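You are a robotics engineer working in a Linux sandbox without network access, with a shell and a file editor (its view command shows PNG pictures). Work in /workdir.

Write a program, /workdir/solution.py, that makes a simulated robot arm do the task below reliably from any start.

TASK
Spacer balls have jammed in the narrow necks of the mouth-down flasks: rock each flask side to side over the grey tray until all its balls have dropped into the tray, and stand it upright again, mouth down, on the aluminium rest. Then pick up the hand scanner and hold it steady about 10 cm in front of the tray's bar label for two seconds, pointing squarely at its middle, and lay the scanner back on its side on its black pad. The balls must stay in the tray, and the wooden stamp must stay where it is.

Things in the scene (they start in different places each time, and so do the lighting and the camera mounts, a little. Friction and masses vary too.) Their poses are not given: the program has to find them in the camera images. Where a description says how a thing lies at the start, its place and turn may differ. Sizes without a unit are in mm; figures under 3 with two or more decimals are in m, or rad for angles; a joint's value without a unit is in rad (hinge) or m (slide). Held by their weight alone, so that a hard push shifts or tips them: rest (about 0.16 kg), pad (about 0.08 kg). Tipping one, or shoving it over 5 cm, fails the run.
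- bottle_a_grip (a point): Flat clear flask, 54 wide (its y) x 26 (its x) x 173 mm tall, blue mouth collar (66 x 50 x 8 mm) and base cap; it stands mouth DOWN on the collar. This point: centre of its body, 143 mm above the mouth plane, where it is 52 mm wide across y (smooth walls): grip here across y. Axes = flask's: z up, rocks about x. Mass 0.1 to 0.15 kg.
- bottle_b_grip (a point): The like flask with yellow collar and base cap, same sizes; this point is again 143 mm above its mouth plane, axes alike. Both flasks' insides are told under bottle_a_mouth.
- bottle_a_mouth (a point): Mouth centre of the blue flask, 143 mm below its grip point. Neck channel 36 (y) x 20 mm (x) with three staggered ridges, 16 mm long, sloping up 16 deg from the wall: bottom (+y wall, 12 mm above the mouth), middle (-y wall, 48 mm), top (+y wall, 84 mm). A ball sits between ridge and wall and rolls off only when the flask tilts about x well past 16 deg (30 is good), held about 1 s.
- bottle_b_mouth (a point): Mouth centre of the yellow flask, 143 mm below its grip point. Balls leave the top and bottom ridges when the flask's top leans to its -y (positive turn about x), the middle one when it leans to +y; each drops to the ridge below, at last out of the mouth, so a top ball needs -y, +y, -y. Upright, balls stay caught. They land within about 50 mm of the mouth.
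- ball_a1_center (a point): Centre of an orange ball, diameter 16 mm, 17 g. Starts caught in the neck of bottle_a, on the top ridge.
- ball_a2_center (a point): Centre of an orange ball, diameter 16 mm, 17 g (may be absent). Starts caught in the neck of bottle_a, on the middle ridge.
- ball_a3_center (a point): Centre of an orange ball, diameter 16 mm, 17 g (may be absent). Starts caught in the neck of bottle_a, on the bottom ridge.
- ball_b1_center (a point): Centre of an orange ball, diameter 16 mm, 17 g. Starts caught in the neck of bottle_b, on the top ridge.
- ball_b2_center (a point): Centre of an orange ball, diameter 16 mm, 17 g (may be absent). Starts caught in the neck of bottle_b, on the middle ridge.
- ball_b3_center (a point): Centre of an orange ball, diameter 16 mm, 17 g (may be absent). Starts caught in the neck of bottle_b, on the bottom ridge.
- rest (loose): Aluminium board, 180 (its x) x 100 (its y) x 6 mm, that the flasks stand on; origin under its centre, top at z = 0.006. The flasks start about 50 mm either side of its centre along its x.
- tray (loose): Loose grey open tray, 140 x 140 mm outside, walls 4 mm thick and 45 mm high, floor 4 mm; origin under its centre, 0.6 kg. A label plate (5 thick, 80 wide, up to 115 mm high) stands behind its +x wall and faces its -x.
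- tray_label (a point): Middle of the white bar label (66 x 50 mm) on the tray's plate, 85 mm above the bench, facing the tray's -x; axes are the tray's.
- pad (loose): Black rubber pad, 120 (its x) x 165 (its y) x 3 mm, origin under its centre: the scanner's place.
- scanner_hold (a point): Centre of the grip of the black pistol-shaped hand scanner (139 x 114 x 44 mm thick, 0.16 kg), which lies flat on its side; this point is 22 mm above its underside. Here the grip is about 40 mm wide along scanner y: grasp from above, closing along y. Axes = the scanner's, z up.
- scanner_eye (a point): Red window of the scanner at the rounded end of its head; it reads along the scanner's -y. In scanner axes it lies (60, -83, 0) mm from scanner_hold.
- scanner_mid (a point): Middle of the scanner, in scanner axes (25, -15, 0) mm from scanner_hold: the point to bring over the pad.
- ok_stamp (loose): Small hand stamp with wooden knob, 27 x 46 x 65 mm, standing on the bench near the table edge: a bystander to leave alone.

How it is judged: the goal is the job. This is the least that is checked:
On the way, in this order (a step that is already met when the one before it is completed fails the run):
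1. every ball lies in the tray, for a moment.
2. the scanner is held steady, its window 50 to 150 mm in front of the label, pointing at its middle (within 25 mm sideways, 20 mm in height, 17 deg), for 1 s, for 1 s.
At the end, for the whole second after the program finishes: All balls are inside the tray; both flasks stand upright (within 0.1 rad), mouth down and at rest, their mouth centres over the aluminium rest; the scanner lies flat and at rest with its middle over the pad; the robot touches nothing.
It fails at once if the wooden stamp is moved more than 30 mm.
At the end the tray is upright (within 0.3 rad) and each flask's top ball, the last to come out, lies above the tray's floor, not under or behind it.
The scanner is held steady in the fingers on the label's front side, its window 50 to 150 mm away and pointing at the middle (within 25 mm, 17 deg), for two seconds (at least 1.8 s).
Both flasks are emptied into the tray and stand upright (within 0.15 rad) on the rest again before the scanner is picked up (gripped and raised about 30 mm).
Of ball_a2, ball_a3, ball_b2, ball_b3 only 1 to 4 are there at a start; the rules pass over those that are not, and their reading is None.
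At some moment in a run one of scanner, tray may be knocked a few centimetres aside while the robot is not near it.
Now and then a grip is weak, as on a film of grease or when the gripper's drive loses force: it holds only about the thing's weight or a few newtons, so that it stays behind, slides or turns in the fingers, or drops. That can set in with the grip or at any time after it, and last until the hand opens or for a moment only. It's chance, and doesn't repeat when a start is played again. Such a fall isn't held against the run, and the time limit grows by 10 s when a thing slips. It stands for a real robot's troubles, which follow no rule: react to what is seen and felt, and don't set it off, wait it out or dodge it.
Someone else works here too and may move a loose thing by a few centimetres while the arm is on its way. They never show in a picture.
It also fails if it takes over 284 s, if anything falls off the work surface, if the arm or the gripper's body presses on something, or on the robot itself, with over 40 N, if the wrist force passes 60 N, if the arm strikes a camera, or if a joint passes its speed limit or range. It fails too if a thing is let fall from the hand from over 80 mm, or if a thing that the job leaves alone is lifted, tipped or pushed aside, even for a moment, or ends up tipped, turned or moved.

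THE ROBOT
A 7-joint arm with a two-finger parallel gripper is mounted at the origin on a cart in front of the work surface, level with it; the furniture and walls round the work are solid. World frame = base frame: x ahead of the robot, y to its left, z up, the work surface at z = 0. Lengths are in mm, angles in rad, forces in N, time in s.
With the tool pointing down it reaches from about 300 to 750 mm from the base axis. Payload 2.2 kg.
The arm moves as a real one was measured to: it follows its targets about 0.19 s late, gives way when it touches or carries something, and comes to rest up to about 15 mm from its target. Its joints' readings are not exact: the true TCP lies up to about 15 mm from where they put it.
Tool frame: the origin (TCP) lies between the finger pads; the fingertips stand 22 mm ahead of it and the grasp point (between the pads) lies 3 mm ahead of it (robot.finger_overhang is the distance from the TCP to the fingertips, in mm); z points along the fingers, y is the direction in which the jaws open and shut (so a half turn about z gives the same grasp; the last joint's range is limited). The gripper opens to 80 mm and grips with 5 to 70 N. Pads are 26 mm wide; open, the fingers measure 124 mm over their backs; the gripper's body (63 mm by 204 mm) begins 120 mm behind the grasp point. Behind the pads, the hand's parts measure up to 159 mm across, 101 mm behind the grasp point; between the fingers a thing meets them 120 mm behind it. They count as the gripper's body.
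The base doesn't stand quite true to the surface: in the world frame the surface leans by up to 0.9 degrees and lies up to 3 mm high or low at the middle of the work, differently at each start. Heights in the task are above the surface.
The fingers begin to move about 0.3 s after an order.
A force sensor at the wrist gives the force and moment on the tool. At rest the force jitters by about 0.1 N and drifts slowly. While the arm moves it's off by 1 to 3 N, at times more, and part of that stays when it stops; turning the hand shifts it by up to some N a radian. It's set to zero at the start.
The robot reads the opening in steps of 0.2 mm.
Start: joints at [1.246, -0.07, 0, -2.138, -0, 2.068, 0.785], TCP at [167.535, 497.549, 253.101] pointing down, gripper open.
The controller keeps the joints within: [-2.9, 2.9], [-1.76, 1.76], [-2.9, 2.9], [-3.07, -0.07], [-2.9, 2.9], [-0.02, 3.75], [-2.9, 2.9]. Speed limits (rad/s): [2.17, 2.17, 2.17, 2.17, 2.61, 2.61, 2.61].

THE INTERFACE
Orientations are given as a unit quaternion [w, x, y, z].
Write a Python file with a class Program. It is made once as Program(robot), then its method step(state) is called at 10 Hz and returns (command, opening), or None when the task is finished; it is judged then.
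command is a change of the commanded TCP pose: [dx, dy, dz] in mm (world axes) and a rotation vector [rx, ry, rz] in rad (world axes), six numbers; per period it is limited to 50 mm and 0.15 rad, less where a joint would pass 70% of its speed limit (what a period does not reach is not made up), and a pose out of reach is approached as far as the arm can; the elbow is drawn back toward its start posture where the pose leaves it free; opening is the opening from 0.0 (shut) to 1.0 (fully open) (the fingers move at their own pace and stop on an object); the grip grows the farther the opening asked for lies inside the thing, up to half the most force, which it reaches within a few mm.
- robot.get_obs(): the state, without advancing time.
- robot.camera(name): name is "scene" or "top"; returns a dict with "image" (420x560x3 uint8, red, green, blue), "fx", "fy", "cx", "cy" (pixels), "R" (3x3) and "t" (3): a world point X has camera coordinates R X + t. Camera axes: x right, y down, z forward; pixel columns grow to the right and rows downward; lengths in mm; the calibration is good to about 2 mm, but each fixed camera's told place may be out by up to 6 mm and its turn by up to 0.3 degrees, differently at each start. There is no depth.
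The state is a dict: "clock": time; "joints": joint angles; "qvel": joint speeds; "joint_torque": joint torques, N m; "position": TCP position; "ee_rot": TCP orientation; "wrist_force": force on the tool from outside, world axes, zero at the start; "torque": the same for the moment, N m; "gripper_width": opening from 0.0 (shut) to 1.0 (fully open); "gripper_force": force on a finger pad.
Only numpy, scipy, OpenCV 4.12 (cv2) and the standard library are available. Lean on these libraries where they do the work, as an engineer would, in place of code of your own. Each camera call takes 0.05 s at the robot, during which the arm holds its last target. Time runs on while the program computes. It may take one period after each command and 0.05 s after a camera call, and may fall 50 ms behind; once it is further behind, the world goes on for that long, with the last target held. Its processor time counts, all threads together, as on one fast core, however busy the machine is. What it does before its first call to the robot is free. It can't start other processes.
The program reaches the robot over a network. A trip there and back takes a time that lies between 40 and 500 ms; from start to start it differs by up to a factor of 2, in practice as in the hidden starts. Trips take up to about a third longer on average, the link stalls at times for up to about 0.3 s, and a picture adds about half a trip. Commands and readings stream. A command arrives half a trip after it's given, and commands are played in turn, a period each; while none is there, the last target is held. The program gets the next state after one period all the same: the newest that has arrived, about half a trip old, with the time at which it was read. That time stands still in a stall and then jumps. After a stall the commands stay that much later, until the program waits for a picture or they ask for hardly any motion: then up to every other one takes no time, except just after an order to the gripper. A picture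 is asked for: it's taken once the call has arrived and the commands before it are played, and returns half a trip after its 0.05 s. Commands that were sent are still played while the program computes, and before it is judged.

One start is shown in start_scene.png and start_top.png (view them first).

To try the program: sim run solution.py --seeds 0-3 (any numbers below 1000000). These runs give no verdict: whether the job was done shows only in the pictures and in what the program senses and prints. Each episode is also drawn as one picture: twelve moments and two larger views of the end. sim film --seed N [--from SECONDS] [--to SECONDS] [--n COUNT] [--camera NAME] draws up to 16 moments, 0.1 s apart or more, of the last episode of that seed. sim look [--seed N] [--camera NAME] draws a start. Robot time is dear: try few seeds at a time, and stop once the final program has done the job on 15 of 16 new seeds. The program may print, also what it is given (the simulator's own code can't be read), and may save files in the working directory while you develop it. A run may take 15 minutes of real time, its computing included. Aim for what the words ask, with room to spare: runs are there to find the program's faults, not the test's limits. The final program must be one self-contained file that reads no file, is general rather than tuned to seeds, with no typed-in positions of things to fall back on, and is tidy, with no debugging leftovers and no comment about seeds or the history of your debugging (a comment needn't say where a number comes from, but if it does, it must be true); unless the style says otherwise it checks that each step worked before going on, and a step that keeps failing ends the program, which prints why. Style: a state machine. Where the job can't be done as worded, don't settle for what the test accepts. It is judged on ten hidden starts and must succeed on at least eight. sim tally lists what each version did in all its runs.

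View /workdir/start_scene.png

View /workdir/start_top.png

```bash
cd /workdir; ls -la; sim --help; sim run --help; sim look --help; sim film --help; nproc; python3 -V; python3 -c "import matplotlib"
```

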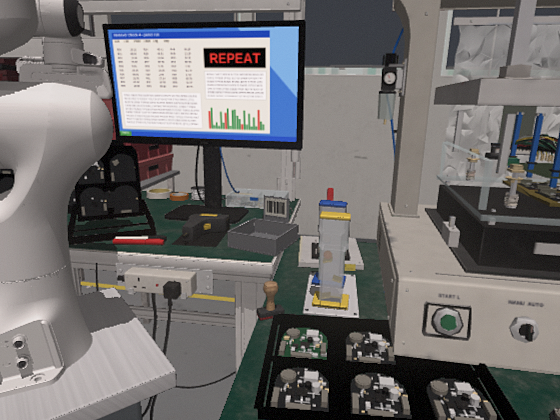

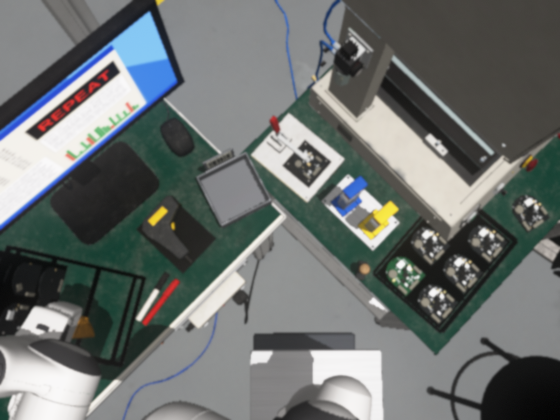

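```text
total 684
drwxr-xr-x  3 agent agent   4096 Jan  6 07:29 .
drwxr-xr-x 23 root  root    4096 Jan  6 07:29 ..
drwxr-xr-x  2 agent agent   4096 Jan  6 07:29 pics
-rw-r--r--  1 agent agent 387328 Jan  1  1970 start_scene.png
-rw-r--r--  1 agent agent 296005 Jan  1  1970 start_top.png
usage: sim [-h] {run,look,film,tally} ...

positional arguments:
  {run,look,film,tally}

options:
  -h, --help            show this help message and exit
usage: sim run [-h] [--seeds SEEDS] [--film] program

positional arguments:
  program

options:
  -h, --help     show this help message and exit
  --seeds SEEDS
  --film
usage: sim look [-h] [--seed SEED] [--camera CAMERA]

options:
  -h, --help       show this help message and exit
  --seed SEED
  --camera CAMERA
usage: sim film [-h] [--seed SEED] [--from START] [--to STOP] [--n N]
                [--camera CAMERA]

options:
  -h, --help       show this help message and exit
  --seed SEED
  --from START
  --to STOP
  --n N
  --camera CAMERA
4
Python 3.13.15
Traceback (most recent call last):
  File "<string>", line 1, in <module>
    import matplotlib
ModuleNotFoundError: No module named 'matplotlib'
```

```bash
cd /workdir; mkdir -p d; cat > probe.py <<'E'
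import numpy as np, pickle, os, time
class Program:
    def __init__(s, robot):
        s.r=robot; s.n=0
    def step(s, st):
        print(st, [a for a in dir(s.r) if not a.startswith('_')], s.r.finger_overhang)
        d={'st':st}
        for c in ('scene','top'):
            d[c]=s.r.camera(c)
            d[c+'2']=s.r.camera(c)
            print(c,{k:v for k,v in d[c].items() if k!='image'}, -np.array(d[c]['R']).T@np.array(d[c]['t']))
        pickle.dump(d,open('d/start_%d.pkl'%(time.time()*1000),'wb'))
        return None
E
time sim run probe.py --seeds 0-7; ls d pics; sim look --seed 1; sim tally
```

```text
seed 0: ran (2.33 s)
  peaks (forces smoothed over 0.04 s; joint_speed as a share of its limit): {'wrist_N': 0.02, 'joint_speed': 0.0}
  printed:
    {'clock': 0.0, 'joints': array([ 1.24597447e+00, -7.03796528e-02,  4.88334401e-05, -2.13952718e+00,
           -2.24034093e-07,  2.06789140e+00,  7.85048048e-01]), 'qvel': array([-0.00224849, -0.00064061, -0.00183873,  0.00059448,  0.00132941,
            0.00356986,  0.00021027]), 'joint_torque': array([ -0.10481067, -28.06817186,  -0.15275914,  22.73829414,
             0.55247234,   2.40798999,   0.07268857]), 'position': array([167.345024  , 497.02134471, 252.53107146]), 'ee_rot': array([ 3.67953815e-04,  8.12138754e-01,  5.83464009e-01, -5.09001338e-04]), 'wrist_force': array([0., 0., 0.]), 'torque': array([-0.00253442, -0.00163936, -0.00381217]), 'gripper_force': 0.0, 'gripper_width': 1.0005093167701864} ['Unreachable', 'camera', 'finger_overhang', 'get_obs'] 22.0
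    scene {'fx': 396.5098068580439, 'fy': 396.5098068580439, 'cx': 280.17809725319484, 'cy': 210.24048399772258, 'R': array([[ 0.80982169, -0.58553664, -0.03654687],
           [-0.17273053, -0.17843289, -0.96867222],
           [ 0.56067192,  0.79076453, -0.24563888]]), 't': array([-340.95832603,  205.94879906,  631.48452789])} [ -42.36654793 -662.25112177  342.15307134]
    top {'fx': 565.1256462661236, 'fy': 565.1256462661236, 'cx': 281.7109438476622, 'cy': 210.86997217917772, 'R': array([[ 0.00259146, -0.99997868, -0.00599285],
           [-0.98390962, -0.00147911, -0.17866078],
           [ 0.17864811,  0.00635941, -0.98389248]]), 't': array([ 100.84319355,  514.31003505, 1336.29981475])} [ 267.04582919   93.10368011 1407.2667077 ]
seed 1: ran (2.41 s)
  peaks (forces smoothed over 0.04 s; joint_speed as a share of its limit): {'wrist_N': 0.03, 'joint_speed': 0.0}
  printed:
    {'clock': 0.0, 'joints': array([ 1.24600543e+00, -7.03271316e-02,  5.78284614e-06, -2.13954232e+00,
            8.65693056e-06,  2.06797648e+00,  7.84987040e-01]), 'qvel': array([-2.02341502e-03,  1.70862355e-05,  2.40029455e-03,  1.57525415e-03,
            1.17015612e-03,  1.77941297e-03,  1.00388705e-03]), 'joint_torque': array([ -0.35781516, -27.71248336,  -0.40852311,  22.85579999,
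             0.57296604,   2.44601457,   0.07253647]), 'position': array([167.35355191, 497.03367436, 252.50395687]), 'ee_rot': array([ 3.58452372e-04,  8.12125693e-01,  5.83482198e-01, -5.05096973e-04]), 'wrist_force': array([0., 0., 0.]), 'torque': array([ 0.00376188, -0.00860702,  0.00254647]), 'gripper_force': 0.0, 'gripper_width': 1.0005093167701864} ['Unreachable', 'camera', 'finger_overhang', 'get_obs'] 22.0
    scene {'fx': 396.5098068580439, 'fy': 396.5098068580439, 'cx': 280.17809725319484, 'cy': 210.24048399772258, 'R': array([[ 0.80740664, -0.58985827, -0.01271721],
           [-0.16642294, -0.20701684, -0.96407854],
           [ 0.56603703,  0.78051985, -0.26531272]]), 't': array([-355.70822865,  206.07511792,  606.69747438])} [ -21.91642098 -640.69584586  355.11354124]
    top {'fx': 565.1256462661236, 'fy': 565.1256462661236, 'cx': 281.7109438476622, 'cy': 210.86997217917772, 'R': array([[-0.01903711, -0.9998071 ,  0.00483136],
           [-0.98962384,  0.01815446, -0.14253098],
           [ 0.14241577, -0.00749461, -0.98977855]]), 't': array([  93.92213687,  479.08339447, 1348.44815086])} [ 283.86006436   95.31261391 1402.49550862]
seed 2: ran (2.86 s)
  peaks (forces smoothed over 0.04 s; joint_speed as a share of its limit): {'wrist_N': 0.03, 'joint_speed': 0.0}
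  printed:
    {'clock': 0.0, 'joints': array([ 1.24604672e+00, -7.03558490e-02,  2.55986154e-05, -2.13953399e+00,
           -2.47389752e-05,  2.06799821e+00,  7.85007679e-01]), 'qvel': array([ 0.00147253,  0.00085355,  0.0012731 , -0.00171401,  0.00111979,
            0.00050449,  0.00012727]), 'joint_torque': array([ -0.04305858, -28.14096089,  -0.11328569,  22.71730898,
             0.55989055,   2.40310817,   0.04536492]), 'position': array([167.33387528, 497.05292417, 252.52478957]), 'ee_rot': array([ 3.53806028e-04,  8.12109264e-01,  5.83505095e-01, -4.72249570e-04]), 'wrist_force': array([0., 0., 0.]), 'torque': array([ 0.00094742,  0.00494274, -0.002692  ]), 'gripper_force': 0.0, 'gripper_width': 1.0005093167701864} ['Unreachable', 'camera', 'finger_overhang', 'get_obs'] 22.0
    scene {'fx': 396.5098068580439, 'fy': 396.5098068580439, 'cx': 280.17809725319484, 'cy': 210.24048399772258, 'R': array([[ 8.10522362e-01, -5.85707649e-01,  2.25265723e-04],
           [-1.49176484e-01, -2.06807432e-01, -9.66942120e-01],
           [ 5.66391983e-01,  7.83694606e-01, -2.54995856e-01]]), 't': array([-349.63876447,  188.63543167,  634.84752116])} [ -48.04253866 -663.30146764  344.36179279]
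    top {'fx': 565.1256462661236, 'fy': 565.1256462661236, 'cx': 281.7109438476622, 'cy': 210.86997217917772, 'R': array([[-0.0290027 , -0.99941075, -0.01835758],
           [-0.98378842,  0.03179123, -0.17649268],
           [ 0.1769723 ,  0.01294121, -0.98413075]]), 't': array([ 105.15741382,  494.5861615 , 1359.86789094])} [ 248.95904401   71.77360998 1427.50908122]
seed 3: ran (2.49 s)
  peaks (forces smoothed over 0.04 s; joint_speed as a share of its limit): {'wrist_N': 0.04, 'joint_speed': 0.0}
  printed:
    {'clock': 0.0, 'joints': array([ 1.24601694e+00, -7.03563183e-02, -5.09690616e-06, -2.13953322e+00,
            4.98980296e-05,  2.06795698e+00,  7.85017274e-01]), 'qvel': array([ 0.00040146,  0.00096982, -0.00021019, -0.00066976,  0.00041523,
           -0.00095505, -0.00032466]), 'joint_torque': array([  0.35918531, -28.0800636 ,   0.2974252 ,  22.70689541,
             0.56888441,   2.4215492 ,   0.07641408]), 'position': array([167.34494535, 497.03693099, 252.52177924]), 'ee_rot': array([ 3.37954041e-04,  8.12140072e-01,  5.83462193e-01, -5.08257090e-04]), 'wrist_force': array([0., 0., 0.]), 'torque': array([-0.0025037 , -0.00348059, -0.00532243]), 'gripper_force': 0.0, 'gripper_width': 1.0005093167701864} ['Unreachable', 'camera', 'finger_overhang', 'get_obs'] 22.0
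    scene {'fx': 396.5098068580439, 'fy': 396.5098068580439, 'cx': 280.17809725319484, 'cy': 210.24048399772258, 'R': array([[ 0.82409121, -0.56534055,  0.03554914],
           [-0.1098623 , -0.2210798 , -0.96904798],
           [ 0.55570132,  0.79467842, -0.24429954]]), 't': array([-344.19377788,  185.99910015,  624.20490196])} [ -42.79012951 -649.50821731  344.97081338]
    top {'fx': 565.1256462661236, 'fy': 565.1256462661236, 'cx': 281.7109438476622, 'cy': 210.86997217917772, 'R': array([[-0.01224668, -0.99988228, -0.0092435 ],
           [-0.98423005,  0.01368538, -0.17636306],
           [ 0.17646879,  0.00693787, -0.98428178]]), 't': array([  96.19430944,  491.89303522, 1351.47114992])} [ 246.82148077   80.07491522 1417.86936525]
seed 4: ran (2.9 s)
  peaks (forces smoothed over 0.04 s; joint_speed as a share of its limit): {'wrist_N': 0.03, 'joint_speed': 0.0}
  printed:
    {'clock': 0.0, 'joints': array([ 1.24601243e+00, -7.03243583e-02,  1.69816036e-05, -2.13949222e+00,
            1.50735124e-05,  2.06795845e+00,  7.84950505e-01]), 'qvel': array([-6.89846992e-04, -1.47888733e-03, -1.00940205e-03,  4.39449829e-04,
            8.63925697e-04, -3.14041496e-04, -6.86001290e-05]), 'joint_torque': array([ -0.24115614, -27.7420887 ,  -0.32462275,  22.83521878,
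             0.54819435,   2.47250895,   0.03924036]), 'position': array([167.34796247, 497.05101989, 252.52418521]), 'ee_rot': array([ 3.47931305e-04,  8.12110635e-01,  5.83503171e-01, -4.94619464e-04]), 'wrist_force': array([0., 0., 0.]), 'torque': array([ 0.00988597, -0.00710052,  0.0106164 ]), 'gripper_force': 0.0, 'gripper_width': 1.0005093167701864} ['Unreachable', 'camera', 'finger_overhang', 'get_obs'] 22.0
    scene {'fx': 396.5098068580439, 'fy': 396.5098068580439, 'cx': 280.17809725319484, 'cy': 210.24048399772258, 'R': array([[ 0.807199  , -0.59027686, -0.00172955],
           [-0.17611038, -0.2380309 , -0.9551578 ],
           [ 0.56339587,  0.77130702, -0.29609219]]), 't': array([-352.46276711,  206.04692987,  618.66883648])} [ -27.7608677  -636.18869429  379.38074307]
    top {'fx': 565.1256462661236, 'fy': 565.1256462661236, 'cx': 281.7109438476622, 'cy': 210.86997217917772, 'R': array([[-0.03248204, -0.99945271,  0.00626093],
           [-0.98456871,  0.03091931, -0.17224531],
           [ 0.17195746, -0.0117592 , -0.98503419]]), 't': array([  96.36918433,  515.05130979, 1333.25766998])} [ 280.97006721   96.06944887 1401.41620095]
seed 5: ran (2.7 s)
  peaks (forces smoothed over 0.04 s; joint_speed as a share of its limit): {'wrist_N': 0.03, 'joint_speed': 0.0}
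  printed:
    {'clock': 0.0, 'joints': array([ 1.24601925e+00, -7.03913067e-02,  8.83898711e-06, -2.13958690e+00,
            2.08865432e-05,  2.06791657e+00,  7.84941413e-01]), 'qvel': array([-0.00109957, -0.00207894,  0.00080193,  0.00025474,  0.00105862,
           -0.00265227, -0.00134393]), 'joint_torque': array([ -0.12116759, -28.20394818,  -0.18949746,  22.67179952,
             0.54037377,   2.39362307,   0.08321594]), 'position': array([167.33310017, 497.00876678, 252.51166171]), 'ee_rot': array([ 3.65929392e-04,  8.12109154e-01,  5.83505195e-01, -5.24543872e-04]), 'wrist_force': array([0., 0., 0.]), 'torque': array([-0.00083548,  0.00223631,  0.00358483]), 'gripper_force': 0.0, 'gripper_width': 1.0005093167701864} ['Unreachable', 'camera', 'finger_overhang', 'get_obs'] 22.0
    scene {'fx': 396.5098068580439, 'fy': 396.5098068580439, 'cx': 280.17809725319484, 'cy': 210.24048399772258, 'R': array([[ 0.7990373 , -0.60088438, -0.02184856],
           [-0.15136243, -0.16584477, -0.97446648],
           [ 0.58191822,  0.78194212, -0.22346748]]), 't': array([-346.53575153,  217.36388214,  593.30698224])} [ -35.46042675 -636.11097357  336.82732513]
    top {'fx': 565.1256462661236, 'fy': 565.1256462661236, 'cx': 281.7109438476622, 'cy': 210.86997217917772, 'R': array([[-0.01962838, -0.99973267, -0.01221915],
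           [-0.98239651,  0.02155599, -0.18555978],
           [ 0.18577357,  0.00836182, -0.982557  ]]), 't': array([  96.35097781,  502.1357983 , 1354.99764779])} [ 243.4649235    74.17094149 1425.71596008]
seed 6: ran (2.82 s)
  peaks (forces smoothed over 0.04 s; joint_speed as a share of its limit): {'wrist_N': 0.03, 'joint_speed': 0.0}
  printed:
    {'clock': 0.0, 'joints': array([ 1.24597204e+00, -7.03710674e-02,  7.99774669e-06, -2.13953596e+00,
           -3.53463183e-05,  2.06799415e+00,  7.84994479e-01]), 'qvel': array([ 1.16510151e-04, -9.87975453e-04, -9.14980347e-04,  1.25090358e-03,
            7.31316151e-04, -4.05032121e-04,  6.93046926e-06]), 'joint_torque': array([ -0.31077991, -27.81395386,  -0.39874112,  22.80379116,
             0.5288306 ,   2.44245217,   0.05501982]), 'position': array([167.38153429, 497.03608946, 252.53149762]), 'ee_rot': array([ 3.54383270e-04,  8.12130848e-01,  5.83475057e-01, -4.66179629e-04]), 'wrist_force': array([0., 0., 0.]), 'torque': array([0.00434927, 0.00158275, 0.00201722]), 'gripper_force': 0.0, 'gripper_width': 1.0005093167701864} ['Unreachable', 'camera', 'finger_overhang', 'get_obs'] 22.0
    scene {'fx': 396.5098068580439, 'fy': 396.5098068580439, 'cx': 280.17809725319484, 'cy': 210.24048399772258, 'R': array([[ 0.80707561, -0.58971107, -0.02949252],
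           [-0.18088004, -0.19938602, -0.96308236],
           [ 0.56205993,  0.78261489, -0.26758656]]), 't': array([-345.14053461,  233.17769233,  607.49278001])} [ -20.71565345 -632.47371728  376.94715974]
    top {'fx': 565.1256462661236, 'fy': 565.1256462661236, 'cx': 281.7109438476622, 'cy': 210.86997217917772, 'R': array([[ 0.02358537, -0.99971499, -0.00369786],
           [-0.98680956, -0.02268802, -0.16028772],
           [ 0.16015814,  0.00742953, -0.98706341]]), 't': array([  69.09831831,  493.79749158, 1370.64055326])} [ 266.13513665   70.09870091 1432.31432574]
seed 7: ran (2.33 s)
  peaks (forces smoothed over 0.04 s; joint_speed as a share of its limit): {'wrist_N': 0.04, 'joint_speed': 0.0}
  printed:
    {'clock': 0.0, 'joints': array([ 1.24598306e+00, -7.03601949e-02,  9.15346812e-07, -2.13960020e+00,
            1.51259931e-05,  2.06792689e+00,  7.84992801e-01]), 'qvel': array([ 0.00018241,  0.00031027,  0.00236864, -0.00087001,  0.00085329,
            0.00067151, -0.00061506]), 'joint_torque': array([ 1.13279972e-01, -2.82377777e+01, -1.93306668e-02,  2.27230331e+01,
            5.47366669e-01,  2.36719221e+00,  7.43024320e-02]), 'position': array([167.3545896 , 496.99641516, 252.49007306]), 'ee_rot': array([ 3.77706607e-04,  8.12136199e-01,  5.83467534e-01, -5.37072811e-04]), 'wrist_force': array([0., 0., 0.]), 'torque': array([-0.00530904,  0.00355539,  0.00963177]), 'gripper_force': 0.0, 'gripper_width': 1.0005093167701864} ['Unreachable', 'camera', 'finger_overhang', 'get_obs'] 22.0
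    scene {'fx': 396.5098068580439, 'fy': 396.5098068580439, 'cx': 280.17809725319484, 'cy': 210.24048399772258, 'R': array([[ 0.79100674, -0.61157023, -0.01703505],
           [-0.14361625, -0.15854389, -0.97685117],
           [ 0.59471229,  0.77514237, -0.21324071]]), 't': array([-349.56701166,  210.82254366,  614.66045393])} [ -58.75872163 -656.80951159  331.05798933]
    top {'fx': 565.1256462661236, 'fy': 565.1256462661236, 'cx': 281.7109438476622, 'cy': 210.86997217917772, 'R': array([[-0.01570655, -0.99979652,  0.01265825],
           [-0.98544038,  0.01333504, -0.16949758],
           [ 0.16929429, -0.01513617, -0.98544931]]), 't': array([  72.43114924,  489.76957752, 1333.87245773])} [ 257.95936767   86.07504076 1396.56159761]
8 run
d:
start_1799220741106.pkl
start_1799220741356.pkl
start_1799220741642.pkl
start_1799220742116.pkl
start_1799220763074.pkl
start_1799220763093.pkl
start_1799220763392.pkl
start_1799220763836.pkl

pics:
picture: /workdir/pics/look_1.png
version 1, probe.py: 8 runs, on seeds 0-7; peak wrist force 0 N, highest fall 0 mm, largest shift of a thing to be left alone 0 mm
The program as it stands hasn't run.

real	0m40.200s
user	0m0.029s
sys	0m0.020s
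```

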